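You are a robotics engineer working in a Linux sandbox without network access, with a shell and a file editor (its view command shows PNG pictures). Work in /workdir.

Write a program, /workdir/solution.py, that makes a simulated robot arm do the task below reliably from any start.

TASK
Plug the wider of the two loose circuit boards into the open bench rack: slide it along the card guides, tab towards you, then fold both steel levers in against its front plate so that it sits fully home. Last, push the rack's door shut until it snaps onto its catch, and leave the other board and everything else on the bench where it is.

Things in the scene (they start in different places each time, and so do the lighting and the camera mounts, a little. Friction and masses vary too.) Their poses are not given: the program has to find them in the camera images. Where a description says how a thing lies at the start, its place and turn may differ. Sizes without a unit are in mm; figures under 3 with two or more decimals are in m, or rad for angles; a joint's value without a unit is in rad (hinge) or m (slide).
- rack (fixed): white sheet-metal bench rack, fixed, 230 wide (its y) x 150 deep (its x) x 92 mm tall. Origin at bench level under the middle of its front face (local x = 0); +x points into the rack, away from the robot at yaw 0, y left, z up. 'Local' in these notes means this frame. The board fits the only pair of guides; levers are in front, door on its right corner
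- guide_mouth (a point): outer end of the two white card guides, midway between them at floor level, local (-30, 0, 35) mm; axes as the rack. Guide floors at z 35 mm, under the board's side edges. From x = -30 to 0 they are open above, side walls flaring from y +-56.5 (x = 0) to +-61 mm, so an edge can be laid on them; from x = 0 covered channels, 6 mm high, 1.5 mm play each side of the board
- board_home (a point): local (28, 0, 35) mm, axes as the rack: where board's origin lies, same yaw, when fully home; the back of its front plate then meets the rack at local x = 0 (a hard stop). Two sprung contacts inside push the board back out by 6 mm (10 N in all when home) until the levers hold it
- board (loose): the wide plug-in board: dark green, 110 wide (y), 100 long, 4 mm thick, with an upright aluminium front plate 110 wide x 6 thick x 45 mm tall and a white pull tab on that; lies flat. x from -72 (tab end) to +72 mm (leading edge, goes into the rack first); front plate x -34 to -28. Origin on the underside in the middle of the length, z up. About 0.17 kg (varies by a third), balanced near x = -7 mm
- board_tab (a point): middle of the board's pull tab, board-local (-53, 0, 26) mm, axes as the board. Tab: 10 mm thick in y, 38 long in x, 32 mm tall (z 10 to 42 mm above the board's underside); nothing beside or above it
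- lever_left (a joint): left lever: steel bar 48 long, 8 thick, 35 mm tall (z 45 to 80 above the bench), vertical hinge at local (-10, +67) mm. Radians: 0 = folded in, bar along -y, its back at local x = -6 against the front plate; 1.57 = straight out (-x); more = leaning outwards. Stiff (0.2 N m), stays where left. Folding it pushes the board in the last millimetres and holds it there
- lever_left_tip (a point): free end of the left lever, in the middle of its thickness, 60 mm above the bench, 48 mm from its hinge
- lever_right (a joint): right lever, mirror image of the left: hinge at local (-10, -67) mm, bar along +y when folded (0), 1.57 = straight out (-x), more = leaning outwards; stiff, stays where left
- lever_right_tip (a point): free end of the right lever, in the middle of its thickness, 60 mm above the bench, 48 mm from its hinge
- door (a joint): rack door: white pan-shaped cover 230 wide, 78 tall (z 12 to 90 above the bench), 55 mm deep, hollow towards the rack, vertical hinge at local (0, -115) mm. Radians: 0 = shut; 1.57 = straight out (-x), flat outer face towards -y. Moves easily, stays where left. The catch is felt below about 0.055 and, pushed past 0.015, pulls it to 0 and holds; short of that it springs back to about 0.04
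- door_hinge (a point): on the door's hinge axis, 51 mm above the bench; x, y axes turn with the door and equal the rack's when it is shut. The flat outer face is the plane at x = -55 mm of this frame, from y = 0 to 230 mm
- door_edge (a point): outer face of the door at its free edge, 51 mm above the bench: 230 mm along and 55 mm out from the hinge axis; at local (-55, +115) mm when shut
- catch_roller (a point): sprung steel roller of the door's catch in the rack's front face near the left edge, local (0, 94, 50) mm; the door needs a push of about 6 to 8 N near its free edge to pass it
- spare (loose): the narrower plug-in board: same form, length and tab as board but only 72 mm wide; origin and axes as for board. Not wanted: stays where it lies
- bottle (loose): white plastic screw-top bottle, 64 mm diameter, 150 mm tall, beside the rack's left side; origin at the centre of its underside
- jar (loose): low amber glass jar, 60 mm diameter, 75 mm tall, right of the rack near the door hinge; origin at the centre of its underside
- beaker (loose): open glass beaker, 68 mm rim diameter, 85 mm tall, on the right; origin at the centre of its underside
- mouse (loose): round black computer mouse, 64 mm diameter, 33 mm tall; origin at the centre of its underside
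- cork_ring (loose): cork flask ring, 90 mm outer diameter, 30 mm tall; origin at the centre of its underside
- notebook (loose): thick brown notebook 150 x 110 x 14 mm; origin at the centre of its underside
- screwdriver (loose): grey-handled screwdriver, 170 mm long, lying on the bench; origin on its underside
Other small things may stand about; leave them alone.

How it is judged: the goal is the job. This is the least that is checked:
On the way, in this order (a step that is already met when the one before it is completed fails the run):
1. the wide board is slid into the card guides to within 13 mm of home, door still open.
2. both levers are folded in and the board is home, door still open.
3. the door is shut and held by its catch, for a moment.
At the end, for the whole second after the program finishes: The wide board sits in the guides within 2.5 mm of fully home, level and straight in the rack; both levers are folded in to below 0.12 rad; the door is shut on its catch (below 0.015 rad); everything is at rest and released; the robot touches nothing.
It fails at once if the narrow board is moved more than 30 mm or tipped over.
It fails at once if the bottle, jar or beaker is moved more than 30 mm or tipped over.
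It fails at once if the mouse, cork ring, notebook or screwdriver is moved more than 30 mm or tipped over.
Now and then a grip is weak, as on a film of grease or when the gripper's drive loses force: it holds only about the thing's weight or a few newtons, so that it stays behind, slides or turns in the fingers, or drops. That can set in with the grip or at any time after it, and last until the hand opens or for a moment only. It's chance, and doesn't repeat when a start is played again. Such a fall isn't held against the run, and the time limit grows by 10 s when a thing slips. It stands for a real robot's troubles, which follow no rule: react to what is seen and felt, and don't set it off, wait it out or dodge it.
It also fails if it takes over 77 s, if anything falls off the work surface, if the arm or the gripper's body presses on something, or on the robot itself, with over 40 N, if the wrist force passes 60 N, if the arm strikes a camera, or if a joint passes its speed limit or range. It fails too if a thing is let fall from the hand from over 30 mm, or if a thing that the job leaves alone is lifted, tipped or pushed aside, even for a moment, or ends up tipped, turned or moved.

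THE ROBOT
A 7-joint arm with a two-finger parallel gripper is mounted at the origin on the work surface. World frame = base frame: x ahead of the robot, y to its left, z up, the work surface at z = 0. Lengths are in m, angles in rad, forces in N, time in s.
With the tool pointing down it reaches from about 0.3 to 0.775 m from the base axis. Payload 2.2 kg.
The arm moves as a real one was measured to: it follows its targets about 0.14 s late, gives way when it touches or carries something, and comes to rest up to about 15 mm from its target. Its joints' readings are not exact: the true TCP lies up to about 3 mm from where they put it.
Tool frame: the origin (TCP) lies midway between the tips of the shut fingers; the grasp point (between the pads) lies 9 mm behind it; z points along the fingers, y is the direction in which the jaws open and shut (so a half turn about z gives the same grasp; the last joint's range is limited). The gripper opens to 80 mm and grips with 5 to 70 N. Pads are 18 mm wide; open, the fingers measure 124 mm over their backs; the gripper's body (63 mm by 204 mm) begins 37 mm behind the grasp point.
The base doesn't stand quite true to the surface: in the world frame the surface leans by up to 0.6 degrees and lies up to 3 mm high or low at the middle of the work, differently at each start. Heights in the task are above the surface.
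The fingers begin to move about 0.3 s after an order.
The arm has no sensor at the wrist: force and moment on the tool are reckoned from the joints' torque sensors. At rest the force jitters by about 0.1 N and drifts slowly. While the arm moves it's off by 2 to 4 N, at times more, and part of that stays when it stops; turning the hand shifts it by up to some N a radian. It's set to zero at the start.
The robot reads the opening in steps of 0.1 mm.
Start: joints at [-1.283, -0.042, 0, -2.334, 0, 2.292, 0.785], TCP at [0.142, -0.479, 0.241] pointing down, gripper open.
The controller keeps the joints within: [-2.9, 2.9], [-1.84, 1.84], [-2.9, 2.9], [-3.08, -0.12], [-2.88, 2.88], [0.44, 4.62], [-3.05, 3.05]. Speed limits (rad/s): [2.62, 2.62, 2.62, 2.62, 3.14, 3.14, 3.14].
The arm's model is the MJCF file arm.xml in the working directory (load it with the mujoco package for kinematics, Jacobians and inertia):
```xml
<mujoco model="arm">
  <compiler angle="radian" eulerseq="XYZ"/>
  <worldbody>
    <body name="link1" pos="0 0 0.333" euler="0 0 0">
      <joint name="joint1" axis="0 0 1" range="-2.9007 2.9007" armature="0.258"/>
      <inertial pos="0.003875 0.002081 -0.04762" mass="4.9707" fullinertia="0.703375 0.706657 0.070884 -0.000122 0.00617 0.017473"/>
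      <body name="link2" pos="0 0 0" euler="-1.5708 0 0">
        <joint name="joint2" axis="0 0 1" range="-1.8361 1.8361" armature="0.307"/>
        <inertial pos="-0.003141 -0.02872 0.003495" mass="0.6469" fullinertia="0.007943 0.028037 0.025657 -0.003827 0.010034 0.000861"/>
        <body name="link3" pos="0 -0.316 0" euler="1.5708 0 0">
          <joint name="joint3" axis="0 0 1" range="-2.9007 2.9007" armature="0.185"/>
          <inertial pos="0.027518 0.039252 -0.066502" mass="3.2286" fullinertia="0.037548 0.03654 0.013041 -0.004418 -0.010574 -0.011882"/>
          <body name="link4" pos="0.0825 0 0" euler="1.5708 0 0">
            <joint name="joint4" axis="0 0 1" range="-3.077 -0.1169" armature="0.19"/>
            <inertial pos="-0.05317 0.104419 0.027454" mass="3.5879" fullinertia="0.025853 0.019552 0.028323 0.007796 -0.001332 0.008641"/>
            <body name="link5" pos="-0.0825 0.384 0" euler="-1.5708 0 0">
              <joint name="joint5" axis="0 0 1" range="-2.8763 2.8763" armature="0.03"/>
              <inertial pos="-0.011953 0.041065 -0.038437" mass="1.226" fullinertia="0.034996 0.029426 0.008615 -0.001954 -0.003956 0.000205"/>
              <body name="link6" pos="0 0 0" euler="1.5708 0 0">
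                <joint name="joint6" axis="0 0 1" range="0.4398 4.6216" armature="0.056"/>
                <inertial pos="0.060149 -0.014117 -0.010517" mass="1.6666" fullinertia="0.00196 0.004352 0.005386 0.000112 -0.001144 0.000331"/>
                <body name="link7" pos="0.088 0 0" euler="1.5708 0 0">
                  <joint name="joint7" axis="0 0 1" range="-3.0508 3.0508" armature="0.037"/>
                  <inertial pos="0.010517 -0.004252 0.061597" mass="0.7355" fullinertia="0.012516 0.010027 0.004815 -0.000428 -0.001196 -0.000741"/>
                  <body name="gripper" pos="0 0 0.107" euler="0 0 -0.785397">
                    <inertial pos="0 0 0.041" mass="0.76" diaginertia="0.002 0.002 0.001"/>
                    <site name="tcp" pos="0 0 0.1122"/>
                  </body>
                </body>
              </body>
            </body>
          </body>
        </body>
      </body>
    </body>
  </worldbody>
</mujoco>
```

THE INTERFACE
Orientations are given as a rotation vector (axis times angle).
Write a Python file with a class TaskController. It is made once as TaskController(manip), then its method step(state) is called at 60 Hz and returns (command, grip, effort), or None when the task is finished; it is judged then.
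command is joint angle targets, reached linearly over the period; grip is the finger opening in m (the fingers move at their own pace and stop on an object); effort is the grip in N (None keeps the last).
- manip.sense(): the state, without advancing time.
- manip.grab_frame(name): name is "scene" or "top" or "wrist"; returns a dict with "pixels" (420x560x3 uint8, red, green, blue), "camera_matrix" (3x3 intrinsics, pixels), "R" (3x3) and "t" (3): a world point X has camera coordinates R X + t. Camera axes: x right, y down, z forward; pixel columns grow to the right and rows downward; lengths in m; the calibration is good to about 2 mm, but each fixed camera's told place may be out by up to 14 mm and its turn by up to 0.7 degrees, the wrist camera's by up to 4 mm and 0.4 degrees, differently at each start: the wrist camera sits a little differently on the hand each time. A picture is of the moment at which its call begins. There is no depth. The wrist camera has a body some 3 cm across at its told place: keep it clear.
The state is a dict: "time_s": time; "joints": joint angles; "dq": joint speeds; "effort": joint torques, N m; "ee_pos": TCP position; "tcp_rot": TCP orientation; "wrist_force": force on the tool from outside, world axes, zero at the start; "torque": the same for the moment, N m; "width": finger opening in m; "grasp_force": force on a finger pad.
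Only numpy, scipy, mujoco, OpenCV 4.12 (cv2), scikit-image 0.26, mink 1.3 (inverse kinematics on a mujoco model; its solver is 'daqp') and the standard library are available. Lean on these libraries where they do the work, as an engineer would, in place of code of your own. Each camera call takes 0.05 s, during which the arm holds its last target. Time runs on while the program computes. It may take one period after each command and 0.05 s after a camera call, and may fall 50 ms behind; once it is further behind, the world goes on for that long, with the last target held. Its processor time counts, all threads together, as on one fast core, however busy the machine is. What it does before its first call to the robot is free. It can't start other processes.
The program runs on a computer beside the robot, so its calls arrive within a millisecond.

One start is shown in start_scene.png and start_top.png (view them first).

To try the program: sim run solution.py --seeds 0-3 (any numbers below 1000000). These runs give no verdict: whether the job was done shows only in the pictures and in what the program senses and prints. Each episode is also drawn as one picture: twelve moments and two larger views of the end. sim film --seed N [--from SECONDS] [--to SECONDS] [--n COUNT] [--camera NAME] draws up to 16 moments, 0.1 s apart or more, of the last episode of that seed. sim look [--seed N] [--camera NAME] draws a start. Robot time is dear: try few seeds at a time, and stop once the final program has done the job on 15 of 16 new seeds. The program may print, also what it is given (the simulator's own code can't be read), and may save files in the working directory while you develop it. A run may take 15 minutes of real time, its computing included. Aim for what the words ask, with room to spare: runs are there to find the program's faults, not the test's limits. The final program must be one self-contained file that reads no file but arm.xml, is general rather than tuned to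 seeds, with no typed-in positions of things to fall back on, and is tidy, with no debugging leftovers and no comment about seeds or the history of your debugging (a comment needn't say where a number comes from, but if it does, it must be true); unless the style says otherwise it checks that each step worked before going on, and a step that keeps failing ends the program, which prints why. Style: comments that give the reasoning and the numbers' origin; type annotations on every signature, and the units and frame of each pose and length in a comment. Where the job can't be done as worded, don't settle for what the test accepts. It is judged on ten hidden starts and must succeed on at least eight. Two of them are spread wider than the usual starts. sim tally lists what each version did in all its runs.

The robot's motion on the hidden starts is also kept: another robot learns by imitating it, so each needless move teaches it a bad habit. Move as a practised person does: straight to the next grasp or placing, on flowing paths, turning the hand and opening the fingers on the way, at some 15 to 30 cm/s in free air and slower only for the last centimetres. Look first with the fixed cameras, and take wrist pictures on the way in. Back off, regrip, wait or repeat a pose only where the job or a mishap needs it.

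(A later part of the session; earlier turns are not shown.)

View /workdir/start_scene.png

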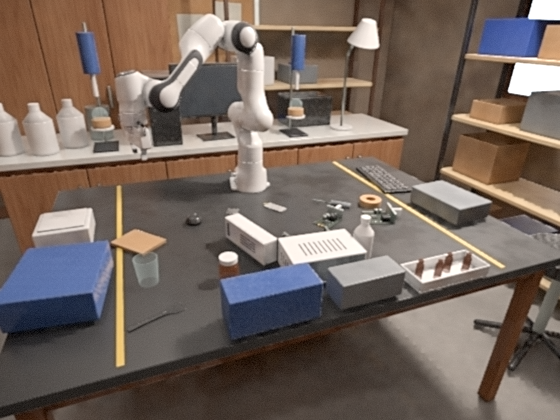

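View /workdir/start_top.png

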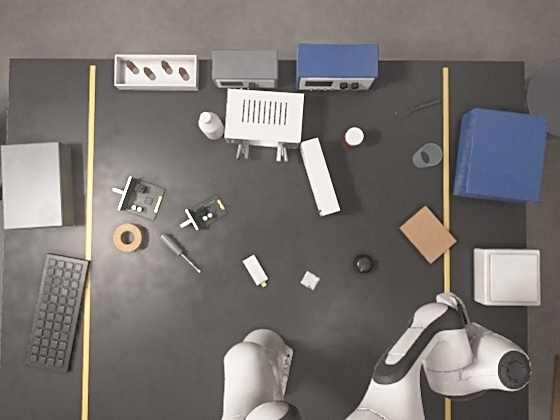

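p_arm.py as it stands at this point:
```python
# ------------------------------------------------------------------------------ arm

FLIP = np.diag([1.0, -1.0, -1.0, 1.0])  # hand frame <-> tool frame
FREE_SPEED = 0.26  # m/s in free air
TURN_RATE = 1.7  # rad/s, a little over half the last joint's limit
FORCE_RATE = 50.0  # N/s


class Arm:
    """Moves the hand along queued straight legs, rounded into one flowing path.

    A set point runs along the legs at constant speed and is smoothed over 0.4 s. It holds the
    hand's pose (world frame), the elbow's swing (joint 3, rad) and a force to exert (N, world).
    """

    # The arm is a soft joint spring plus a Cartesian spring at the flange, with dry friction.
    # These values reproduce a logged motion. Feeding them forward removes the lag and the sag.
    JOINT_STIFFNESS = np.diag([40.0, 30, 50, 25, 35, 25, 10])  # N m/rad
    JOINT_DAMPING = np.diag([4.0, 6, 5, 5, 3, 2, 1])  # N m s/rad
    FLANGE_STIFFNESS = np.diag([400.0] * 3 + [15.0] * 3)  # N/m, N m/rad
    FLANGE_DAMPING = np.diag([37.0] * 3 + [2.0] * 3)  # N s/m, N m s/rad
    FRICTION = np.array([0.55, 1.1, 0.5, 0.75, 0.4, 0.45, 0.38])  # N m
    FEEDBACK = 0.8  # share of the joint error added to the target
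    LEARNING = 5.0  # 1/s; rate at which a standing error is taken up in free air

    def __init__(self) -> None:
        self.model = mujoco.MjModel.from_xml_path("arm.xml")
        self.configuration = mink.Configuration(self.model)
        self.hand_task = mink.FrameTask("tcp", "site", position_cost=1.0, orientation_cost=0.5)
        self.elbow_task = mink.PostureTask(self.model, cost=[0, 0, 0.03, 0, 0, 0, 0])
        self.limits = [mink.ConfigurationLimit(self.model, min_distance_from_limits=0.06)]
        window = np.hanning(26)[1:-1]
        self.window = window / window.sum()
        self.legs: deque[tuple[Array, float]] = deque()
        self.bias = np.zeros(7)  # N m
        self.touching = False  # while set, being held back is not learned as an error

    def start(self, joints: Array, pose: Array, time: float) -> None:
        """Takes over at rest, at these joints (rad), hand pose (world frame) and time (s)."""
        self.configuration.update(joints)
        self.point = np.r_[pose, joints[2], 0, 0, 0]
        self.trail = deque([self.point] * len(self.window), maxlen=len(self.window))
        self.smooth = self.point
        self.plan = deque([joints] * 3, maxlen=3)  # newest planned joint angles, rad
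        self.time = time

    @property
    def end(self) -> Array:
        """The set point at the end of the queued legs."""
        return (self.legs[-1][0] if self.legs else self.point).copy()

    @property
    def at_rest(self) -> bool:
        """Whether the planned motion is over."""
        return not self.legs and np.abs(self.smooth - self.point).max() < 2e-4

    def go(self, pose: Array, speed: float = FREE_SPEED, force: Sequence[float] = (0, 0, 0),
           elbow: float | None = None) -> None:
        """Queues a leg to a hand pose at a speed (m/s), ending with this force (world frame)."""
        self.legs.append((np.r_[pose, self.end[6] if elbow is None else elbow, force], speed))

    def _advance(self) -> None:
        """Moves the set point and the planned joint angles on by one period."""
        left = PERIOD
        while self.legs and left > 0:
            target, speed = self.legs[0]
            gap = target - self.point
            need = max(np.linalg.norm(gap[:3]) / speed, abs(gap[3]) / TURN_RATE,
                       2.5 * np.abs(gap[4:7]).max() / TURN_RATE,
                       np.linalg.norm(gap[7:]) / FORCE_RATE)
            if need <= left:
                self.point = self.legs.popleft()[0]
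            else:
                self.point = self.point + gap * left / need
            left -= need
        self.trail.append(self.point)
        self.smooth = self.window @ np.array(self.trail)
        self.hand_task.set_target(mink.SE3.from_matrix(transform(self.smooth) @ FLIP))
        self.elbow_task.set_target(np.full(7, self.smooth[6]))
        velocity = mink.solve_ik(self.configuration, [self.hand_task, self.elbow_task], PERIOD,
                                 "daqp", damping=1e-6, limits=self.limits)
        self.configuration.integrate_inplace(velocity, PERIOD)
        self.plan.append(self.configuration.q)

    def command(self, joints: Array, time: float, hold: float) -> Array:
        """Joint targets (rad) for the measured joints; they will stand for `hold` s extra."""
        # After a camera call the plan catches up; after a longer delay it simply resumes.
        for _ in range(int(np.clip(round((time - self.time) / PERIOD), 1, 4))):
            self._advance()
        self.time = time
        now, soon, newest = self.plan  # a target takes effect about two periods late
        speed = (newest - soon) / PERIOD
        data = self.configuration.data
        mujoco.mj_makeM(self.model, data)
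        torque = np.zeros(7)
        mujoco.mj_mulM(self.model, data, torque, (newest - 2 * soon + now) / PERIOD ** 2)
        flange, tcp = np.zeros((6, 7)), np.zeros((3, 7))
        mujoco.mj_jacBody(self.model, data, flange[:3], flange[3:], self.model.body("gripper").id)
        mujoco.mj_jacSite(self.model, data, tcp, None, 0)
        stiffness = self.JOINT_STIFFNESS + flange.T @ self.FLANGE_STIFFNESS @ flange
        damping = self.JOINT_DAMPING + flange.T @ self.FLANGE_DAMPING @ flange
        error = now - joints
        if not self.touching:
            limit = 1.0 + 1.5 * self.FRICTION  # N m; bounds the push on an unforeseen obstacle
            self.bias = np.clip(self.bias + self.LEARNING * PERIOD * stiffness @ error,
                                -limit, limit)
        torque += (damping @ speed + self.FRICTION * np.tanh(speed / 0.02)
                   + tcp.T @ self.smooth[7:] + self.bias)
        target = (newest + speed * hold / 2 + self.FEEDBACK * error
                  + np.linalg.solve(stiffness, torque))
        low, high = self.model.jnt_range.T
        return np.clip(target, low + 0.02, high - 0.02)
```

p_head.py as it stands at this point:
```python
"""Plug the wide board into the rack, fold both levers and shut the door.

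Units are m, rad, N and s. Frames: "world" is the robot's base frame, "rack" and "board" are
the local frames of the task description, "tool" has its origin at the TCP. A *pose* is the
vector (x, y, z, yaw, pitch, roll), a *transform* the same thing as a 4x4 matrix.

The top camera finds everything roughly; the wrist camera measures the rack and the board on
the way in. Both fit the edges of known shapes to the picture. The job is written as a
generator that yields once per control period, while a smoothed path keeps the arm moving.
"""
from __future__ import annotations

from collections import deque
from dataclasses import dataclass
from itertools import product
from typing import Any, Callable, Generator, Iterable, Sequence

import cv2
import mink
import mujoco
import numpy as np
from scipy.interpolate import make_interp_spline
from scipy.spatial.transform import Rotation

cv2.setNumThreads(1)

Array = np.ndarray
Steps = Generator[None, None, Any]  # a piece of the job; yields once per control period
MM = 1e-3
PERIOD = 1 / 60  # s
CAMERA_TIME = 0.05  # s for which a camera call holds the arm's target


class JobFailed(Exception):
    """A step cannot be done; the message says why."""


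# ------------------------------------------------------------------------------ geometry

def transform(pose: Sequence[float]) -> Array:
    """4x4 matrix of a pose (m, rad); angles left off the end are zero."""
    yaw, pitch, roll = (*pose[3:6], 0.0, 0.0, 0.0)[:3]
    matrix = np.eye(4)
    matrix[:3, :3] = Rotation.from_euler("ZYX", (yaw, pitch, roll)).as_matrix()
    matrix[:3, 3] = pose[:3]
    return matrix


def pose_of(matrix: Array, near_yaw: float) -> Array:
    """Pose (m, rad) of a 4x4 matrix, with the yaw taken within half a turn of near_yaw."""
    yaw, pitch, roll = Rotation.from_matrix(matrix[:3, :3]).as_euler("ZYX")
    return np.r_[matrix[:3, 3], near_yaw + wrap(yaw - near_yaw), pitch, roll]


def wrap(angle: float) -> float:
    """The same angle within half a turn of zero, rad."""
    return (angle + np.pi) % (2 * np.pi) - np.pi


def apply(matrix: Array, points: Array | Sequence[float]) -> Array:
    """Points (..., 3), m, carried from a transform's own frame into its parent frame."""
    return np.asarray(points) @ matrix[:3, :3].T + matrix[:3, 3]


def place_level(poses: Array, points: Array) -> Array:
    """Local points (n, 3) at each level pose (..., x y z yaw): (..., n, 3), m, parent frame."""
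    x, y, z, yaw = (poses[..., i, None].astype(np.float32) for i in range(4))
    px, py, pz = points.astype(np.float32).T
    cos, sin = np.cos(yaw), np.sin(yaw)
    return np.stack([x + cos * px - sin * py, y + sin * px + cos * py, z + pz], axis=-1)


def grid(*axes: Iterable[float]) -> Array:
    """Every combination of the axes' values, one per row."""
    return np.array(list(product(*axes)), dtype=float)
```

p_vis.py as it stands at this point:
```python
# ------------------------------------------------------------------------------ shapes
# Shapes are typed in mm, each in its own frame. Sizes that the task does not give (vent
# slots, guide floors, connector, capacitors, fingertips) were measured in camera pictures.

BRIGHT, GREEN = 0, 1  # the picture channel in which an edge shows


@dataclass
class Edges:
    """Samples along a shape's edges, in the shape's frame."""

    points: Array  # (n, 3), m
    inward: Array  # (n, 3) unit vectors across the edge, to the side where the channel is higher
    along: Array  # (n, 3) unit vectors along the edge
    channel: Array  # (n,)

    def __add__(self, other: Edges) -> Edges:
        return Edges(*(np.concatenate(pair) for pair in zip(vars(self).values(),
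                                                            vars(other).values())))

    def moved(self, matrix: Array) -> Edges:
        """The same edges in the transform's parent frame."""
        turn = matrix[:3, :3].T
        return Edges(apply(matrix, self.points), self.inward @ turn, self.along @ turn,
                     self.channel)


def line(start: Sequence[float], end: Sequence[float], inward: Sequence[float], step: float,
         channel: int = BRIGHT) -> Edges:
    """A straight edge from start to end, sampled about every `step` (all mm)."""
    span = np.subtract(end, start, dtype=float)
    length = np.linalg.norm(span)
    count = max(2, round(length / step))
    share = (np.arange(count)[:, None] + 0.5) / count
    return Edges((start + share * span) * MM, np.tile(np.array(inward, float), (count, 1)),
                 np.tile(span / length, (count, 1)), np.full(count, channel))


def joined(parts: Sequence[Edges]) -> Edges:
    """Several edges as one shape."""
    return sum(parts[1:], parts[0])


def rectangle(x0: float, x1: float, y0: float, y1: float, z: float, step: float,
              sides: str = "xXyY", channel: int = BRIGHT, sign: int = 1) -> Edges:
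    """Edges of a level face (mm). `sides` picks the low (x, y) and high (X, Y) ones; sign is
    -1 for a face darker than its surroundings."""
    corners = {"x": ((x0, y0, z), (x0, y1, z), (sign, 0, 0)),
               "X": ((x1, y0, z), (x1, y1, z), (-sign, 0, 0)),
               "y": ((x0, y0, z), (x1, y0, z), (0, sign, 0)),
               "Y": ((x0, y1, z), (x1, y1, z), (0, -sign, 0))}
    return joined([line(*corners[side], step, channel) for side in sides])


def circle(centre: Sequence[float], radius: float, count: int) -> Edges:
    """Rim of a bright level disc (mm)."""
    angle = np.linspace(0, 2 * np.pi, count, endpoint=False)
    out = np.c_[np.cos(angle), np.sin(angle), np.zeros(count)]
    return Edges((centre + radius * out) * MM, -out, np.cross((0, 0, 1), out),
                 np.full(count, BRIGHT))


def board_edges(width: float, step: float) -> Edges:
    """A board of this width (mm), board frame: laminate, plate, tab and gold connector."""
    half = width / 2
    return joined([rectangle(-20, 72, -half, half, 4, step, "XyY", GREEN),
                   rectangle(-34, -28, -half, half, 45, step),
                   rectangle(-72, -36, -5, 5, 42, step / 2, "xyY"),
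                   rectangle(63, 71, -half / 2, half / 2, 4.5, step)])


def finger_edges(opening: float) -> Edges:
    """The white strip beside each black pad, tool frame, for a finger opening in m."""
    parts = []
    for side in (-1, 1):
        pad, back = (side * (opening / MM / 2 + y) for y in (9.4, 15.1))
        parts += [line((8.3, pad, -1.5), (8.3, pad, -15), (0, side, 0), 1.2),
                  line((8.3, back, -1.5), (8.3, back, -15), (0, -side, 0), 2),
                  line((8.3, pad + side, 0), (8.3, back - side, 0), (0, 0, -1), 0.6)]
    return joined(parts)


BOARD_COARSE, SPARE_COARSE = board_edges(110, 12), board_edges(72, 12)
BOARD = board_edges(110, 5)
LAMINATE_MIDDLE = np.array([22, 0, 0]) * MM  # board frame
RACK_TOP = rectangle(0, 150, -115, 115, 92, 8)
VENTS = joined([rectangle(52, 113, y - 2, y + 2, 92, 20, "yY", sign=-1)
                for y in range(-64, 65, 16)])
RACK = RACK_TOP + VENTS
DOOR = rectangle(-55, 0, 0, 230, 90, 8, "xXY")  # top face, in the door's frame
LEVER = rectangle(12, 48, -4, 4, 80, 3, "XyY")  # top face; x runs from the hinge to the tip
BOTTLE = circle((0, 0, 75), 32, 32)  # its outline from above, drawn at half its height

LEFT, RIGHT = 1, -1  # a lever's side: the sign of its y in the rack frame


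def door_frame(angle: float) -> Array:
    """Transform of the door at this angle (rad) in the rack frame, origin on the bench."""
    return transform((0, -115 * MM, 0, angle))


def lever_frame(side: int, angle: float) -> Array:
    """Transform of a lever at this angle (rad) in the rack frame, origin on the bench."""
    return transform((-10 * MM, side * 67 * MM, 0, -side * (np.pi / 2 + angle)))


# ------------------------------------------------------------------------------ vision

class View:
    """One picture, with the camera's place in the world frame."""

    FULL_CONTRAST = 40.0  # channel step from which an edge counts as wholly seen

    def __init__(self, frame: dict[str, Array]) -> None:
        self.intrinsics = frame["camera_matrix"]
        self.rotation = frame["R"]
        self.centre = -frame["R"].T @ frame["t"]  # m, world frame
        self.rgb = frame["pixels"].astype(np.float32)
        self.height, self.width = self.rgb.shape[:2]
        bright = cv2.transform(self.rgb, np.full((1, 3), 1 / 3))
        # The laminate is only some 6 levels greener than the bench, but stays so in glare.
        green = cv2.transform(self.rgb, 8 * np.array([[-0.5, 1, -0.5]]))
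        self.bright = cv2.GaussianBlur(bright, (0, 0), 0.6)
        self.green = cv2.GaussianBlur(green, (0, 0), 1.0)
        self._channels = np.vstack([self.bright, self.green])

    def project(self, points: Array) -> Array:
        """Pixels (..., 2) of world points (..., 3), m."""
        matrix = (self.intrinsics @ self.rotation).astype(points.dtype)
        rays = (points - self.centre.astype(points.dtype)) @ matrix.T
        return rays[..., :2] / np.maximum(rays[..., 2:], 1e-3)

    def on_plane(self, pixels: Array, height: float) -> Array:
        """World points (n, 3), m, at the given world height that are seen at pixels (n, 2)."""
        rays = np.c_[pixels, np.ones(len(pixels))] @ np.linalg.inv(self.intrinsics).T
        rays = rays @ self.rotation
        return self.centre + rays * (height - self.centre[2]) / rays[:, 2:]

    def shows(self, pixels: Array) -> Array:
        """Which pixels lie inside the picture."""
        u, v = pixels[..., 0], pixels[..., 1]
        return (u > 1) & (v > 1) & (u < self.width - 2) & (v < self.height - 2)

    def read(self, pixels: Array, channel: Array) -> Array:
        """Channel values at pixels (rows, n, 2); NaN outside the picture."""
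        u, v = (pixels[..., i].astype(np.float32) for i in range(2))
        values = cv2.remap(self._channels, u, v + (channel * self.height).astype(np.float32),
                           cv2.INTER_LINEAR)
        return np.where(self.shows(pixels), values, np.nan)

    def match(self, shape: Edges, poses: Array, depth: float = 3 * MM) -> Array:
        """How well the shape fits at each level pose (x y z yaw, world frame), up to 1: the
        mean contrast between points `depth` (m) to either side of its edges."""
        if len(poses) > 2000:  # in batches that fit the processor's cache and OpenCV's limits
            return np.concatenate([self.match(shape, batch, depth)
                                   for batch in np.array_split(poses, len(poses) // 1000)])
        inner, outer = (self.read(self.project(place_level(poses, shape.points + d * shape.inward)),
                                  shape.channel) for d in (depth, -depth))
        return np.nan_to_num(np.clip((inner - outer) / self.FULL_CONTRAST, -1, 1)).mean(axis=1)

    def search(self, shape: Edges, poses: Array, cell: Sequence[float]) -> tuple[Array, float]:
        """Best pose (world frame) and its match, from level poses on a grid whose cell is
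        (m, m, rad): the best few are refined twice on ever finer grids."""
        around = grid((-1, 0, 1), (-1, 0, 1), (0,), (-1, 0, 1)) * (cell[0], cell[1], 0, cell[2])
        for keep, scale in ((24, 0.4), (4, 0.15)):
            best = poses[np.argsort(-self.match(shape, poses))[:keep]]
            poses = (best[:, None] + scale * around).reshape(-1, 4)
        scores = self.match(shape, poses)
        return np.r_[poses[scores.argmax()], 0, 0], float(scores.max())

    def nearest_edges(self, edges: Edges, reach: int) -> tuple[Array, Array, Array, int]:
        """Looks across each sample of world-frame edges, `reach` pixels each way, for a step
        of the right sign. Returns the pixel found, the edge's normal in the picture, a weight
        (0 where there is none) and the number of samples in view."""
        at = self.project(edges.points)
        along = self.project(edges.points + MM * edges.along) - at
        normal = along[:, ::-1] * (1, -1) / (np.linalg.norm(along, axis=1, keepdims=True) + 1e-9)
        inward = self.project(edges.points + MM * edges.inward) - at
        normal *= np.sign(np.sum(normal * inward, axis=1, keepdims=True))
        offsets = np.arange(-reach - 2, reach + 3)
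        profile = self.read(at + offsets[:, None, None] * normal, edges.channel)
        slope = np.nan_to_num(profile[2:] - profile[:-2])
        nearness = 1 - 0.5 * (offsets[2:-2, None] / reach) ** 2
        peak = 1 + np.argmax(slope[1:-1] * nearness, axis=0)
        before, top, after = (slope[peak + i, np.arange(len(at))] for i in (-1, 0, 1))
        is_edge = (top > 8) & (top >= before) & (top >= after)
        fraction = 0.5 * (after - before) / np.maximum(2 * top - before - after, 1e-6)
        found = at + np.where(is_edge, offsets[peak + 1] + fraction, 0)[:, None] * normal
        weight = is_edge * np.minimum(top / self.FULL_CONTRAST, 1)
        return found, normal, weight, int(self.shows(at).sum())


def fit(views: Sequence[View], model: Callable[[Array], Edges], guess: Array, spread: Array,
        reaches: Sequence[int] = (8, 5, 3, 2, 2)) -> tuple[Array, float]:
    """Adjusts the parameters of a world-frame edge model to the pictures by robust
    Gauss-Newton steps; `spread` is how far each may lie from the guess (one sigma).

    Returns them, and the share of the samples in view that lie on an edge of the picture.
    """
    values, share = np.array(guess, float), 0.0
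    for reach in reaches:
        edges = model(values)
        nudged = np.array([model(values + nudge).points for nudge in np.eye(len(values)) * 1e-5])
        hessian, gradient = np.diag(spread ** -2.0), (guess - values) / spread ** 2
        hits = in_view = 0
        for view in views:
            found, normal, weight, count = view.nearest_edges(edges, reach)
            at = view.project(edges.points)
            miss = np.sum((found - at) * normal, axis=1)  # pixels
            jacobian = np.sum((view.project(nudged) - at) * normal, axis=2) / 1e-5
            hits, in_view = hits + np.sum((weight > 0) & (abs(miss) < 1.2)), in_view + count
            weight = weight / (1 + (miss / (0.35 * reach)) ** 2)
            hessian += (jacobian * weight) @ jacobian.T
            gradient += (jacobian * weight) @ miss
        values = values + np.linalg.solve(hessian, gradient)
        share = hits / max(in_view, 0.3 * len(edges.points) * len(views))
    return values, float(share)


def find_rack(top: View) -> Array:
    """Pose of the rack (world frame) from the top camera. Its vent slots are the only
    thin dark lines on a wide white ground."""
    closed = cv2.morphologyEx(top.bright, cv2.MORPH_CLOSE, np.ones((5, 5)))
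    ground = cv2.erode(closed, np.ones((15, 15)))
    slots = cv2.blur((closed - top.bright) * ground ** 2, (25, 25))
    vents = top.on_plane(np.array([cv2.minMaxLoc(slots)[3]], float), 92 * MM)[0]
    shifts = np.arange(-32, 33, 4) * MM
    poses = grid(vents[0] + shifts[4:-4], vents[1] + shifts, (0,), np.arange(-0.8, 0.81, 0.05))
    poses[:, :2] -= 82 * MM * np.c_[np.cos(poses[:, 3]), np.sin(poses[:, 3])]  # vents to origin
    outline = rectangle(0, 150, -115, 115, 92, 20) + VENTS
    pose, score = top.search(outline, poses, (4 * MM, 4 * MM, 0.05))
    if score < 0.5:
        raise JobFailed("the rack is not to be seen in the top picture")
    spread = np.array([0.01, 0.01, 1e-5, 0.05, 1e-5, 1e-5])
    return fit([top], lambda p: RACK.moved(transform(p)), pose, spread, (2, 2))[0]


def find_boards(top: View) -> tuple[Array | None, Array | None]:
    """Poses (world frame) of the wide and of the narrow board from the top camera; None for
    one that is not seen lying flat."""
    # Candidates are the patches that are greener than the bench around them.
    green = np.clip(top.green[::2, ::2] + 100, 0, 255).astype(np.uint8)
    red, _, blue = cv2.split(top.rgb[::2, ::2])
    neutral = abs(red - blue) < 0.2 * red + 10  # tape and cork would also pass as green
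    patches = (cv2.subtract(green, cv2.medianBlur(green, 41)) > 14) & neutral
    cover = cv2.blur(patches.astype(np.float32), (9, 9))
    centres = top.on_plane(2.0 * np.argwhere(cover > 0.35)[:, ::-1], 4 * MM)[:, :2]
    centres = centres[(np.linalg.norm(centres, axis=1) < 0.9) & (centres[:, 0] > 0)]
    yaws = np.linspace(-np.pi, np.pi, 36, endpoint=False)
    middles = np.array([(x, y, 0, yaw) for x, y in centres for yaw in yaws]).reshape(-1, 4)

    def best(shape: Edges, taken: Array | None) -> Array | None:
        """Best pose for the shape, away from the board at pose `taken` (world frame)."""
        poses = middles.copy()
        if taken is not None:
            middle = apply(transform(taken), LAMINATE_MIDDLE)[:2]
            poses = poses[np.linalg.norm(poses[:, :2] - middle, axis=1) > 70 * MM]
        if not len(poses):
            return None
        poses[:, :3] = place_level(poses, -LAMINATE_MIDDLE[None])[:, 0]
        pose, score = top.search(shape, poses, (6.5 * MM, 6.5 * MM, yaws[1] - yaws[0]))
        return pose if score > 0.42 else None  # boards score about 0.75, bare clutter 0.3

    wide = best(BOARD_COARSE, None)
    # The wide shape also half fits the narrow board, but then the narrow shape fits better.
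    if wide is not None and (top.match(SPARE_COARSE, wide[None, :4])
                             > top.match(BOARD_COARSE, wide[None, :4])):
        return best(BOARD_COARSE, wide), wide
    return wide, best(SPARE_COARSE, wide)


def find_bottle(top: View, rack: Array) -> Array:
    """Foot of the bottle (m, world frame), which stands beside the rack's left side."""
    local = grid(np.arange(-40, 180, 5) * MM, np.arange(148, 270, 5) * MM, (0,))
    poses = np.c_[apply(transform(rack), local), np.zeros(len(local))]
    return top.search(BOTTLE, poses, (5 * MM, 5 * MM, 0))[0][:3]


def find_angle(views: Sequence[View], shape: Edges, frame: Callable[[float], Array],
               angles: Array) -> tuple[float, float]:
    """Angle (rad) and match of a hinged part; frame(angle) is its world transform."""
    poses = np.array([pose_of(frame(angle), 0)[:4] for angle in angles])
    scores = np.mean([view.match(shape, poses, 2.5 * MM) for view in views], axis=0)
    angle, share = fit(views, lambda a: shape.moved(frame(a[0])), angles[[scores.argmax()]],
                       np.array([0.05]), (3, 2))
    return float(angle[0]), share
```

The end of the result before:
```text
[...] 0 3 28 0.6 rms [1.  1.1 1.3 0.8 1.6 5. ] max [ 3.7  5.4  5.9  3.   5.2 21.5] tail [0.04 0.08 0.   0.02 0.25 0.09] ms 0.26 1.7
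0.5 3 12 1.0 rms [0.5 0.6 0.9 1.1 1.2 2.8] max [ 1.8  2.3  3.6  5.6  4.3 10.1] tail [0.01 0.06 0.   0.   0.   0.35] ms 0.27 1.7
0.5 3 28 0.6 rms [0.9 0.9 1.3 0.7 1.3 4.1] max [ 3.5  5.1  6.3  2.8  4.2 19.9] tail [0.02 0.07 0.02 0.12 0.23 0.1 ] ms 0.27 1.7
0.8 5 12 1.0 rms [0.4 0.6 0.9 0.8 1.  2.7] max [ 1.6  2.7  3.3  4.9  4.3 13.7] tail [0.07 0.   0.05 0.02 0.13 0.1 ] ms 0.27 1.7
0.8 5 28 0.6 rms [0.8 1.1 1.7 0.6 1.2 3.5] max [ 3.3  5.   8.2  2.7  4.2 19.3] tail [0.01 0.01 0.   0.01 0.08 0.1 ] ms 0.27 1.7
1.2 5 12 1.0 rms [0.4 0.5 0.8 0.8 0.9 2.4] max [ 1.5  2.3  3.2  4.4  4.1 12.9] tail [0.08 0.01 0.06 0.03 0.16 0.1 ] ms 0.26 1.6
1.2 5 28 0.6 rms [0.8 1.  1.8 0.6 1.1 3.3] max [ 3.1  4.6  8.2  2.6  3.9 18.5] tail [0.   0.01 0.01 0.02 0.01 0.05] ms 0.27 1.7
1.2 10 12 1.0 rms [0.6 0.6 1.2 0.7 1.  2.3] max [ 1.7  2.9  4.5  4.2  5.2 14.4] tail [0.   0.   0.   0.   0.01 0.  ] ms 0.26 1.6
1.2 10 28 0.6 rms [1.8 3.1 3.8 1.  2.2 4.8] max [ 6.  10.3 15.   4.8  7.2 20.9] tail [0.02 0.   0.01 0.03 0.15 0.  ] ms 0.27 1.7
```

```bash
cd /workdir; python - <<'E'
s=open('p_arm.py').read()
s=s.replace('FEEDBACK = 0.8','FEEDBACK = 0.6').replace('LEARNING = 5.0','LEARNING = 4.0')
open('p_arm.py','w').write(s)
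s=open('p_head.py').read()
s=s.replace('''"""Plug''','''"""Plug''').replace('''"tool" has its origin at the TCP. A *pose* is the
vector''','''"hand" has its origin at the TCP, z up along the
fingers and x towards the wrist camera (the tool frame turned over). A *pose* is the
vector''')
open('p_head.py','w').write(s)
s=open('p_vis.py').read()
a=s.index('def finger_edges');b=s.index('BOARD_COARSE, SPARE')
s=s[:a]+'''def finger_edges(opening: float) -> Edges:
    """Where the white fingers meet their black pads, hand frame, for an opening in m."""
    parts = []
    for side in (-1, 1):
        pad, back, root = (side * (opening / MM / 2 + y) for y in (9.15, 14.3, 7.8))
        parts += [line((8.5, pad, 5.5), (8.5, pad, 19), (0, side, 0), 1.2),
                  line((8.5, back, 5.5), (8.5, back, 19), (0, -side, 0), 3.3),
                  line((7, root, 19.1), (-7, root, 19.1), (0, side, 0), 1.2),
                  line((8.5, pad + side, 4), (8.5, back - side, 4), (0, 0, 1), 0.6)]
    return joined(parts)


'''+s[b:]
s=s.replace('''RACK = RACK_TOP + VENTS
''','''GUIDES = joined([line((-28, side * 45, 35), (-4, side * 45, 35), (0, side, 0), 3)
                 for side in (-1, 1)])  # inner edges of the guide floors
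RACK = RACK_TOP + VENTS + GUIDES
''')
s=s.replace('''    """One picture, with the camera's place in the world frame."""''','''    """One picture, with the camera's place in the world frame (or in the frame it is moved to)."""''')
s=s.replace('''    def project(self''','''    def moved(self, matrix: Array) -> View:
        """The same picture with the camera carried along by a transform."""
        view = copy(self)
        view.centre, view.rotation = apply(matrix, self.centre), self.rotation @ matrix[:3, :3].T
        return view

    def project(self''')
s+='''def camera_error(view: View, opening: float) -> tuple[Array, float]:
    """How far the wrist camera sits from its told place (m, hand frame), and the share of
    edges found, from the fingertips in a hand-frame view at this finger opening (m)."""
    fingers = finger_edges(opening)
    shifts = np.arange(-5, 5.1) * MM
    poses = grid(shifts, shifts, shifts, (0,))
    guess = poses[view.match(fingers, poses, MM).argmax(), :3]
    shift, share = fit([view], lambda s: fingers.moved(transform(s)), guess, np.full(3, 4 * MM),
                       (4, 3, 2))
    return -shift, share


def locate(view: View, shape: Edges, guess: Array, within: float, turn: float) -> Array:
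    """Best match for a level shape up to `within` (m) and `turn` (rad) from a world pose."""
    cell = 4 * MM
    shifts = np.arange(-within, within + MM, cell)
    offsets = grid(shifts, shifts, (0,), np.arange(-turn, turn + 0.01, 0.06))
    return view.search(shape, guess[:4] + offsets, (cell, cell, 0.06))[0]


'''
open('p_vis.py','w').write(s)
s=open('p_head.py').read()
s=s.replace('from dataclasses','from copy import copy\nfrom dataclasses')
open('p_head.py','w').write(s)
E
cat > p_job.py <<'E'
# ------------------------------------------------------------------------------ clearance

def outline(x0: float, x1: float, y0: float, y1: float, z: float) -> Array:
    """Points (m) round a level rectangle given in mm, corners included."""
    corners = grid((x0, x1), (y0, y1), (z,)) * MM
    return np.vstack([corners, rectangle(x0, x1, y0, y1, z, 28).points])


# The lowest points of the gripper's body, of the wrist camera and of the board.
HAND_POINTS = np.vstack([outline(-32, 32, -102, 102, 46), outline(62, 102, 3, 43, 74)])  # hand
BOARD_POINTS = np.vstack([outline(-34, 72, -55, 55, 0), [(-72 * MM, 0, 10 * MM)]])  # board


@dataclass
class Block:
    """An upright obstacle on the bench: a box with rounded corners."""

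    frame: Array  # its transform in the world frame
    x: tuple[float, float]  # mm, own frame
    y: tuple[float, float]
    top: float  # mm
    radius: float = 0.0  # mm added all round

    def distance(self, points: Array) -> Array:
        """Distance (m) from world points (..., 3); zero inside."""
        x, y, z = np.moveaxis(apply(np.linalg.inv(self.frame), points) / MM, -1, 0)
        beside = np.hypot(x - np.clip(x, *self.x), y - np.clip(y, *self.y)) - self.radius
        return np.hypot(np.maximum(beside, 0), np.maximum(z - self.top, 0)) * MM


def clearance(blocks: Sequence[Block], points: Array) -> Array:
    """Least distance (m) from each set of world points (..., n, 3) to any of the blocks."""
    return np.min([block.distance(points).min(axis=-1) for block in blocks], axis=0)


# ------------------------------------------------------------------------------ the job

GRIP_FORCE = 60.0  # N; the board's weight twists the pads with about 0.08 N m
PICK_OPENING = 32 * MM  # 11 mm to spare on each side of the tab
BOARD_WEIGHT = np.array([0, 0, 1.7])  # N, world frame: the force that carries the board
GRASP = np.array([-54, 0, 21]) * MM  # TCP in the board frame: pads 9 to 27 mm below the tab's top
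HOVER = 0.13  # m; TCP height above the board, where the gripper's body clears the bottle
NOSE = 72 * MM  # board origin to leading edge
FLOOR = 35 * MM  # height of the guide floors
FINGER_HALF = np.array([9, 15]) * MM  # half size of the shut fingertips in hand x and y


class Slipped(Exception):
    """The board has moved in the fingers or left them."""


class TaskController:
    """Does the job; step() is called at 60 Hz."""

    def __init__(self, manip: Any) -> None:
        self.manip = manip
        self.arm = Arm()
        self.state: dict[str, Any] = {}
        self.opening = 80 * MM
        self.effort = GRIP_FORCE
        self.hold = 0.0  # s for which the next command will stand because of a camera call
        self.camera_shift = np.zeros(3)  # m, hand frame
        self.rack = np.zeros(6)  # poses in the world frame
        self.board = np.zeros(6)
        self.spare: Array | None = None
        self.bottle = np.zeros(3)  # m, world frame
        self.door = 0.0  # rad
        self.levers: dict[int, float] = {}  # rad, by side
        self.held = np.eye(4)  # transform of the board in the hand frame
        self.steps = self.job()

    def step(self, state: dict[str, Any]) -> tuple[Array, float, float] | None:
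        """Joint targets (rad), finger opening (m) and grip force (N), or None at the end."""
        self.state = state
        try:
            next(self.steps)
        except StopIteration:
            return None
        except JobFailed as failure:
            print(f"Gave up at {self.time:.1f} s: {failure}.")
            return None
        self.state = self.manip.sense()  # pictures and planning take time
        target = self.arm.command(np.asarray(self.state["joints"]), self.time, self.hold)
        return target, self.opening, self.effort

    def job(self) -> Steps:
        """The whole job."""
        self.survey()
        yield from self.pass_rack()
        yield from self.pick_up()
        yield from self.carry()
        yield from self.slide_in()
        yield from self.let_go()
        for side in (LEFT, RIGHT):
            yield from self.fold_lever(side)
        yield from self.shut_door()
        print(f"Done at {self.time:.1f} s: board home, levers folded, door on its catch.")

    # -------------------------------------------------------------------------- senses

    @property
    def time(self) -> float:
        """Time since the start, s."""
        return self.state["time_s"]

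    @property
    def hand(self) -> Array:
        """Measured transform of the hand in the world frame."""
        tool = np.eye(4)
        tool[:3, :3] = Rotation.from_rotvec(self.state["tcp_rot"]).as_matrix()
        tool[:3, 3] = self.state["ee_pos"]
        return tool @ FLIP

    def in_rack(self, point: Array) -> Array:
        """A world point in the rack frame, m."""
        return apply(np.linalg.inv(transform(self.rack)), point)

    def wrist_view(self) -> View:
        """A wrist picture (world frame), corrected for the camera's mounting error."""
        view = View(self.manip.grab_frame("wrist"))
        return view.moved(transform(self.hand[:3, :3] @ self.camera_shift))

    def glance(self) -> Steps:
        """A wrist picture in mid-motion: one command leads a little to bridge the hold."""
        self.hold = CAMERA_TIME
        yield
        self.hold = 0.0
        return self.wrist_view()

    def pause(self, seconds: float, unless: Callable[[], bool] = lambda: False) -> Steps:
        """Lets the motion run on for a time (s), or until the condition holds."""
        end = self.time + seconds
        while self.time < end and not unless():
            yield

    def follow(self, left: int = 0) -> Steps:
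        """Lets the motion run on until only `left` legs remain."""
        while len(self.arm.legs) > left:
            yield

    def settle(self) -> Steps:
        """Lets the motion run out."""
        while not self.arm.at_rest:
            yield

    def obstacles(self) -> list[Block]:
        """Everything on the bench that is over 35 mm tall and near the hand's way."""
        rack = transform(self.rack)
        blocks = [Block(rack, (0, 150), (-115, 115), 92),
                  Block(rack, (-46, 0), (-64, 64), 42),  # guides
                  Block(rack @ door_frame(self.door), (-55, 0), (0, 230), 90),
                  Block(transform(self.bottle), (0, 0), (0, 0), 150, 34)]
        blocks += [Block(rack @ lever_frame(side, angle), (0, 44), (0, 0), 82, 5)
                   for side, angle in self.levers.items()]
        if self.spare is not None:
            blocks.append(Block(transform(self.spare), (-72, 72), (-36, 36), 45))
        return blocks

    def at_rack(self, x: float, y: float, z: float) -> Array:
        """World pose of the upright hand, square to the rack, with the TCP at a rack point (m)."""
        return np.r_[apply(transform(self.rack), (x, y, z)), self.rack[3], 0, 0]

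    def push(self, newtons: float, yaw: float = 0.0) -> Array:
        """A level force (N, world frame) in the direction `yaw` (rad) of the rack frame."""
        return newtons * np.array([np.cos(self.rack[3] + yaw), np.sin(self.rack[3] + yaw), 0])

    # -------------------------------------------------------------------------- finding things

    def survey(self) -> None:
        """Finds everything with the top camera, to about 25 mm, before the arm hides it."""
        top = View(self.manip.grab_frame("top"))
        self.rack = find_rack(top)
        board, self.spare = find_boards(top)
        if board is None:
            raise JobFailed("the wide board is not to be seen in the top picture")
        self.board = board
        self.bottle = find_bottle(top, self.rack)
        rack = transform(self.rack)
        self.door, _ = find_angle([top], DOOR, lambda angle: rack @ door_frame(angle),
                                  np.arange(1.2, 3.0, 0.02))
        self.state = self.manip.sense()
        azimuth = self.state["joints"][0]
        self.arm.start(np.array(self.state["joints"]), pose_of(self.hand, azimuth), self.time)

    def grasp_pose(self) -> tuple[Array, float]:
        """Hand pose (world frame) on the tab and the elbow swing (rad) that it needs.

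        The camera always goes over the board, so the last joint must cover a full turn. With
        the hand down it stands at pi/4 + azimuth - yaw, and swinging the elbow adds at least
        0.6 rad per rad to that.
        """
        position = apply(transform(self.board), GRASP)
        azimuth = np.arctan2(position[1], position[0])
        last_joint = wrap(np.pi / 4 + azimuth - self.board[3] - 0.1) + 0.1
        elbow = (np.clip(last_joint, -2.85, 2.85) - last_joint) / 0.6
        return np.r_[position, np.pi / 4 + azimuth - last_joint, 0, 0], elbow

    def pass_rack(self) -> Steps:
        """Heads for the board in one sweep past the rack's front, and measures the rack on the
        way: later the board in the hand hides the guides from the camera."""
        start, (grasp, elbow) = self.arm.end, self.grasp_pose()
        lookout = apply(transform(self.rack), (-55 * MM, 0, 0.22))
        knots = np.array([start[:3], lookout, grasp[:3] + (0, 0, HOVER)])
        along = np.r_[0, np.cumsum(np.linalg.norm(np.diff(knots, axis=0), axis=1))]
        curve = make_interp_spline(along / along[-1], knots, k=2)
        for share in np.linspace(0, 1, 41)[1:]:
            turned = min(1.0, share / 0.92)
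            self.arm.go(np.r_[curve(share), start[3] + turned * (grasp[3] - start[3]), 0, 0],
                        elbow=turned * elbow)
        self.opening = PICK_OPENING

        # The fingertips give the camera's mounting error; the cleanest picture of them counts.
        errors, views = [], []
        for distance in (0.30, 0.20, 0.09, 0.03, 0.0):
            yield from self.pause(0.2)
            yield from self.pause(3.0, lambda: np.linalg.norm(self.hand[:3, 3] - lookout) < distance
                                  or self.in_rack(self.hand[:3, 3])[1] > 0.02 - distance)
            view = yield from self.glance()
            errors.append(camera_error(view.moved(np.linalg.inv(self.hand)), self.state["width"]))
            views.append((view, self.hand))
        self.camera_shift = max(errors, key=lambda error: error[1])[0]
        views = [view.moved(transform(hand[:3, :3] @ self.camera_shift)) for view, hand in views[2:]]
        yield
        yield from self.measure_rack(views)

    def measure_rack(self, views: Sequence[View]) -> Steps:
        """Fits the rack and its levers to wrist pictures, and corrects all that the top camera
        found by the error that it made on the rack."""
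        guess = locate(views[1], RACK, self.rack, 32 * MM, 0.0)
        yield
        spread = np.array([0.01, 0.01, 0.004, 0.03, 0.004, 0.004])  # the bench leans by < 0.6 deg
        rack, share = fit(views, lambda pose: RACK.moved(transform(pose)), guess, spread)
        print('rack', rack, share, self.camera_shift * 1e3, rack - self.rack)
        if share < 0.35:
            raise JobFailed("the wrist camera does not show the rack where the top camera did")
        correction = transform(rack[:4]) @ np.linalg.inv(transform(self.rack))
        self.rack, self.bottle = rack, apply(correction, self.bottle)
        self.board = pose_of(correction @ transform(self.board), self.board[3])
        if self.spare is not None:
            self.spare = pose_of(correction @ transform(self.spare), 0)
        for side in (LEFT, RIGHT):
            yield
            self.levers[side], share = find_angle(
                views, LEVER, lambda angle: transform(rack) @ lever_frame(side, angle),
                np.arange(1.3, 2.4, 0.03))
            print('lever', self.levers[side], share)

    # -------------------------------------------------------------------------- the board

    def measure_board(self, view: View, within: float) -> bool:
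        """Refines the board's pose, known to `within` (m); False if it is not recognised."""
        guess = locate(view, BOARD_COARSE, self.board, within, 0.06)
        spread = np.array([0.01, 0.01, 0.005, 0.05, 0.01, 0.01])
        board, share = fit([view], lambda pose: BOARD.moved(transform(pose)), guess, spread)
        print('board %.2f' % self.time, board, share)
        if share > 0.5:
            self.board = board
        return share > 0.5

    def pick_up(self) -> Steps:
        """Comes down on the tab, guided by wrist pictures, and grips it."""
        arm, seen = self.arm, False
        yield from self.follow(left=4)
        for _ in range(6):
            seen = self.measure_board((yield from self.glance()), 20 * MM)
            if seen:
                break
            yield from self.pause(0.15)
        if not seen:
            raise JobFailed("the wrist camera does not show the wide board")
        arm.legs.clear()
        grasp, elbow = self.grasp_pose()
        grasp[3] = arm.end[3] + wrap(grasp[3] - arm.end[3])
        print('grasp clear', clearance(self.obstacles(), apply(transform(grasp), HAND_POINTS)), elbow)
        for height, speed in ((HOVER - 0.02, FREE_SPEED), (0.03, 0.18), (0, 0.08)):
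            arm.go(grasp + (0, 0, height, 0, 0, 0), speed)
        while len(arm.legs) > 1:
            yield from self.pause(0.15)
            before = apply(transform(self.board), GRASP), self.board[3]
            if self.measure_board((yield from self.glance()), 4 * MM):
                for target, _ in arm.legs:
                    target[:3] += apply(transform(self.board), GRASP) - before[0]
                    target[3] += self.board[3] - before[1]
        yield from self.follow()
        self.opening, self.effort = 0.0, GRIP_FORCE  # the fingers start as the hand arrives
        yield from self.pause(1.2, lambda: self.state["width"] < 12 * MM
                              and self.state["grasp_force"] > 0.5 * GRIP_FORCE)
        self.held = np.linalg.inv(self.hand) @ transform(self.board)
        print('gripped', self.state['width'], self.state['grasp_force'], pose_of(self.held, 0))

    def check_hold(self) -> Steps:
        """Measures the board in the hand."""
        view = (yield from self.glance()).moved(np.linalg.inv(self.hand))
        before = pose_of(self.held, 0)
        spread = np.array([0.005, 0.005, 0.005, 0.03, 0.05, 0.01])
        pose, share = fit([view], lambda p: BOARD.moved(transform(p)), before, spread)
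        print('held %.2f' % self.time, pose, '%.2f' % share, self.state['width'], self.state['grasp_force'])
        self.held = transform(pose)

    def holding_at(self, nose: float, height: float = 0.0, pitch: float = 0.0) -> Array:
        """World pose of the hand that puts the board in line with the guides, with its leading
        edge at rack x = nose, its origin `height` above the floors (m), nose down by `pitch`."""
        board = transform(self.rack) @ transform((nose - NOSE, 0, FLOOR + height, 0, pitch))
        return pose_of(board @ np.linalg.inv(self.held), self.rack[3])

    def plan_carry(self, start: Array, goal: Array) -> Steps:
        """Hand poses (n, 6; world frame) from above `start` to `goal`: the quickest of a family
        of cubic Bezier curves that keeps the board and the hand clear of everything."""
        points = np.vstack([HAND_POINTS, apply(self.held, BOARD_POINTS)])
        share = np.linspace(0, 1, 21)[:, None]
        weights = (1, 3, 3, 1) * share ** np.arange(4) * (1 - share) ** np.arange(3, -1, -1)
        sideways = np.array([-0.2, -0.1, 0, 0.1])
        options = grid(sideways, sideways + 0.1, (0, 0.5))  # bend in x and y, early share of the turn
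        best_cost, best = np.inf, start[None]
        # The board's underside goes over the spare board, over the rack or over the bottle.
        for lift in (0.065, 0.085, 0.115, 0.17):
            if best_cost < lift * 15:
                break
            control = np.tile([start, start, goal, goal], (len(options), 1, 1))
            control[:, :3, 2] = self.rack[2] + GRASP[2] + lift
            control[:, 1, :2] += (goal - start)[:2] / 3 + options[:, :2]
            control[:, 1, 3] += (goal - start)[3] * options[:, 2]
            control[:, 2, :3] -= self.push(1.0) * 40 * MM  # arrive heading into the rack
            paths = weights @ control
            gaps = np.ones(paths.shape[:2])
            placed = place_level(paths, points)
            for block in self.obstacles():
                gaps = np.minimum(gaps, block.distance(placed).min(axis=-1))
                yield
            legs = np.diff(paths, axis=1)
            lengths = np.linalg.norm(legs[..., :3], axis=-1)
            seconds = np.maximum(lengths / FREE_SPEED, abs(legs[..., 3]) / TURN_RATE).sum(axis=1)
            radius = np.linalg.norm(paths[..., :2], axis=-1)
            last_joint = np.pi / 4 + np.arctan2(paths[..., 1], paths[..., 0]) - paths[..., 3]
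            allowed = np.maximum(abs(last_joint[:, :1]), 2.85)
            faults = (np.maximum(18 * MM - gaps, 0) + np.maximum(0.32 - radius, 0)
                      + np.maximum(radius - 0.76, 0) + 0.1 * np.maximum(abs(last_joint) - allowed, 0))
            costs = seconds + 2 * lengths.sum(axis=1) + 15 * lift + 200 * faults.sum(axis=1)
            i = costs.argmin()
            if costs[i] < best_cost:
                best_cost, best = costs[i], paths[i]
                info = lift, options[i], gaps[i].min(), costs[i]
            if faults[i].sum() == 0:
                break
        print('carry', info)
        return best

    def carry(self) -> Steps:
        """Lifts the board and brings it in line with the guides, watching it in the hand."""
        arm = self.arm
        yield from self.check_hold()
        start, elbow = arm.end[:6], arm.end[6]
        arm.go(start + (0, 0, 0.012, 0, 0, 0), 0.08, BOARD_WEIGHT)
        path = yield from self.plan_carry(start, self.holding_at(-85 * MM, 14 * MM))
        for i, pose in enumerate(path):
            arm.go(pose, 0.22 if i else 0.16, BOARD_WEIGHT, elbow * (1 - i / (len(path) - 1)))
        while len(arm.legs) > 2:
            yield from self.check_hold()
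            yield from self.pause(0.18, lambda: len(arm.legs) <= 2)

    def slide_in(self) -> Steps:
        """Lays the leading edge on the guide floors and slides the board in."""
        arm = self.arm
        arm.go(self.holding_at(-36 * MM, 4 * MM, 0.015), 0.10, BOARD_WEIGHT)
        yield from self.follow()
        arm.go(self.holding_at(-14 * MM, -0.5 * MM, 0.02), 0.05, BOARD_WEIGHT)
        yield from self.pause(0.2)
        arm.touching = True
        arm.go(self.holding_at(10 * MM, -0.5 * MM, 0.015), 0.05, BOARD_WEIGHT / 2)
        arm.go(self.holding_at(80 * MM), 0.09, self.push(1.0))
        arm.go(self.holding_at(95 * MM), 0.05, self.push(1.5))
        yield from self.settle()
        print('in', pose_of(np.linalg.inv(transform(self.rack)) @ self.hand @ self.held, 0))

    def let_go(self) -> Steps:
        """Opens the fingers and rises off the tab."""
        self.opening = 24 * MM
        yield from self.pause(1.0, lambda: self.state["width"] > 11.5 * MM)
        pose = self.arm.end[:6]
        self.arm.go(np.r_[pose[:2], self.rack[2] + 0.1, self.rack[3], 0, 0], 0.16)
        yield from self.follow()
        self.arm.touching = False
        self.opening = 0.0

    # -------------------------------------------------------------------------- levers and door

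    def against(self, point: Array, normal: Array, gap: float, height: float) -> Array:
        """World pose that puts the shut fingertips `gap` (m) from a face through a point with
        this outward normal (rack frame), at this TCP height (m)."""
        x, y = point[:2] + normal[:2] * (abs(normal[:2]) @ FINGER_HALF + gap)
        return self.at_rack(x, y, height)

    def fold_lever(self, side: int) -> Steps:
        """Comes down outside a lever and sweeps it in against the front plate."""
        arm = self.arm

        def contact(angle: float, gap: float = 0.0, height: float = 62 * MM) -> Array:
            """World pose on the lever's outer face; the fingers clear both hinge and tab."""
            frame = lever_frame(side, angle)
            radius = np.interp(angle, (0, 1.5), (33 * MM, 40 * MM))
            return self.against(apply(frame, (radius, -side * 4 * MM, 0)), -side * frame[:3, 1],
                                gap, height)

        angle = self.levers[side]
        print('lever clear', clearance(self.obstacles()[3:4], apply(transform(contact(angle, 9 * MM)), HAND_POINTS)))
        arm.go(contact(angle, 9 * MM, 0.1), 0.22)
        arm.go(contact(angle, 9 * MM), 0.14)
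        yield from self.follow()
        for a in np.linspace(angle, 0, 13):
            arm.go(contact(a), 0.08, self.push(4.0 if a < angle else 0.0, -side * a))
        arm.go(contact(0, -3 * MM), 0.03, self.push(13.0))
        yield from self.pause(0.2)
        arm.touching = True
        yield from self.follow()
        yield from self.pause(0.35)
        print('lever', self.in_rack(self.hand[:3, 3]) - self.in_rack(contact(0)[:3]), self.state['wrist_force'])
        self.levers[side] = 0.0
        arm.go(contact(0, 7 * MM), 0.1)
        arm.go(contact(0, 12 * MM, 0.1), 0.16)
        yield from self.follow()
        arm.touching = False

    def shut_door(self) -> Steps:
        """Goes over the door, sweeps it shut and presses it onto its catch."""
        arm = self.arm

        def contact(angle: float, gap: float = 0.0, height: float = 68 * MM) -> Array:
            """World pose on the door's outer face, three quarters of the way to its edge."""
            frame = door_frame(angle)
            return self.against(apply(frame, (-55 * MM, 0.178, 0)), -frame[:3, 0], gap, height)

        here, outside = arm.end[:6], contact(self.door, 18 * MM, 0.115)
        arm.go(np.r_[here[:2] + 0.2 * (outside - here)[:2], outside[2:]])
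        arm.go(outside)
        arm.go(contact(self.door, 18 * MM), 0.16)
        arm.go(contact(self.door), 0.1)
        for angle in np.linspace(self.door, 0.12, 25)[1:]:
            arm.go(contact(angle), np.interp(angle, (0.12, 0.5, self.door - 0.2, self.door),
                                             (0.08, 0.22, 0.22, 0.12)))
        yield from self.follow()
        arm.touching = True
        arm.go(contact(0.05), 0.06, self.push(2.0))
        arm.go(contact(0, -3 * MM), 0.04, self.push(13.0))
        yield from self.follow()
        yield from self.pause(0.4)
        print('door', self.in_rack(self.hand[:3, 3]) - self.in_rack(contact(0)[:3]), self.state['wrist_force'])
        arm.go(contact(0, 12 * MM), 0.1)
        arm.go(contact(0, 25 * MM, 0.15), 0.2)
        yield from self.follow()
        arm.touching = False
        yield from self.settle()
        view = yield from self.glance()
        rack = transform(self.rack)
        print(find_angle([view], DOOR, lambda a: rack @ door_frame(a), np.arange(-0.03, 0.3, 0.01)))
E
cat > p_dev.py <<'E'


import pickle, time as _t
np.set_printoptions(precision=4, suppress=True, linewidth=160)
_TC = TaskController
class _M:
    def __init__(s, m): s.m = m; s.fr = []
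    def sense(s): return s.m.sense()
    def grab_frame(s, n):
        st = s.m.sense(); f = s.m.grab_frame(n); g = dict(f); g['st'] = st; g['name'] = n; s.fr.append(g); return f
class TaskController(_TC):
    def __init__(s, m):
        super().__init__(_M(m)); s.log = []
    def step(s, st):
        try:
            r = super().step(st)
        except Exception:
            import traceback; traceback.print_exc(); print(traceback.format_exc()); r = None
        if r is None or st['time_s'] > 74:
            n = 'data/r_%.3f_%.3f.pkl' % tuple(s.rack[:2]); print(n)
            pickle.dump((s.log, s.manip.fr, dict(rack=s.rack, shift=s.camera_shift, held=s.held, board=s.board)), open(n, 'wb')); return None
        s.log.append((s.state, r[0].copy(), r[1], s.arm.smooth.copy(), s.arm.plan[0].copy(), s.arm.bias.copy()))
        return r
E
cat > mk.sh <<'E'
cat p_head.py p_vis.py p_arm.py p_job.py > solution.py; cp solution.py vis.py; cat solution.py p_dev.py > dev.py
E
sh mk.sh; sim run dev.py --seeds 3
```

```text
seed 3: ran (24.21 s, 0.26 s of it while the program computed)
  peaks (forces smoothed over 0.04 s; joint_speed as a share of its limit): {'wrist_N': 24.56, 'joint_speed': 0.32}
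  printed:
    rack [ 0.6323 -0.1121 -0.0001  0.032  -0.0022  0.0038] 0.7689393939393939 [-0.3168  1.897  -2.0534] [-0.0028  0.0086 -0.0001 -0.0015 -0.0022  0.0038]
    lever 1.739818017972247 0.4691358024691358
    lever 1.8252597912979152 0.20987654320987653
    board 3.67 [ 0.5768  0.2576 -0.0002  0.0457 -0.0058  0.0025] 0.7621951219512195
    grasp clear 0.02706665517563844 0.0
    board 3.84 [ 0.5768  0.2576 -0.0001  0.0451 -0.0048  0.0051] 0.8475609756097561
    board 4.01 [ 0.5769  0.2576  0.      0.0452 -0.003   0.0037] 0.8536585365853658
    board 4.19 [ 0.577   0.2576 -0.      0.0448 -0.0054  0.0015] 0.8292682926829268
    board 4.36 [ 0.5772  0.2575  0.0001  0.0436 -0.0104  0.0017] 0.8839285714285714
    board 4.53 [ 0.5771  0.2578 -0.      0.0449 -0.0111  0.0004] 0.8636363636363636
    board 4.71 [ 0.5771  0.2578  0.0001  0.0455 -0.0144  0.0015] 0.8425925925925926
    gripped 0.00969 60.00386953353882 [ 0.0548  0.0003 -0.0205  0.0023 -0.0138  0.0031]
    held 5.56 [ 0.055   0.0002 -0.0206  0.0034 -0.0277  0.0012] 0.75 0.00969 59.99957799911499
    carry (0.065, array([-0.1, -0.1,  0. ]), np.float64(0.019299062398477687), np.float64(3.377976875009981))
    held 5.74 [ 0.055   0.0002 -0.0206  0.0037 -0.0282 -0.0005] 0.76 0.00969 59.99727129936218
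    held 5.94 [ 0.055   0.0002 -0.0207  0.0035 -0.0262 -0.0001] 0.74 0.00969 59.99788284301758
    held 6.14 [ 0.0551  0.0002 -0.0205  0.0039 -0.0296 -0.0009] 0.76 0.00969 59.997326731681824
    held 6.34 [ 0.055   0.0002 -0.0207  0.0037 -0.0273 -0.0003] 0.82 0.00969 59.99736964702606
    held 6.54 [ 0.055   0.0002 -0.0206  0.0047 -0.0285 -0.0015] 0.76 0.00969 59.99764144420624
    held 6.74 [ 0.0548  0.0002 -0.0208  0.0053 -0.0247 -0.0022] 0.75 0.00969 59.997825622558594
    held 6.94 [ 0.0548  0.0002 -0.0207  0.0045 -0.0234 -0.0016] 0.78 0.00969 59.99784171581268
    held 7.14 [ 0.0549  0.0002 -0.0207  0.0047 -0.027  -0.0019] 0.76 0.00969 59.997355341911316
    held 7.34 [ 0.0549  0.0002 -0.0207  0.0041 -0.0254 -0.0013] 0.78 0.00969 59.99756991863251
    held 7.54 [ 0.0549  0.0002 -0.0207  0.0023 -0.0243  0.0007] 0.68 0.00969 59.9977308511734
    held 7.74 [ 0.055   0.0002 -0.0206  0.003  -0.0287 -0.0001] 0.70 0.00969 59.99747157096863
    in [ 0.0225 -0.0004  0.0353  0.0064  0.0006 -0.0023]
    lever clear 0.0
    lever [-0.0011  0.0053  0.0016] [-16.5943   3.1636  -0.7764]
    lever clear 0.15502186439535132
    lever [-0.0006 -0.0039  0.0012] [-18.5008  -4.0141  -2.2507]
    door [-0.0001 -0.0008  0.0011] [-16.8769  -2.2987   0.8042]
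    (0.018007407031006954, 0.18604651162790697)
    Done at 22.9 s: board home, levers folded, door on its catch.
    data/r_0.632_-0.112.pkl
seed 3 drawn, picture: /workdir/pics/film_5_3.png
1 run
```

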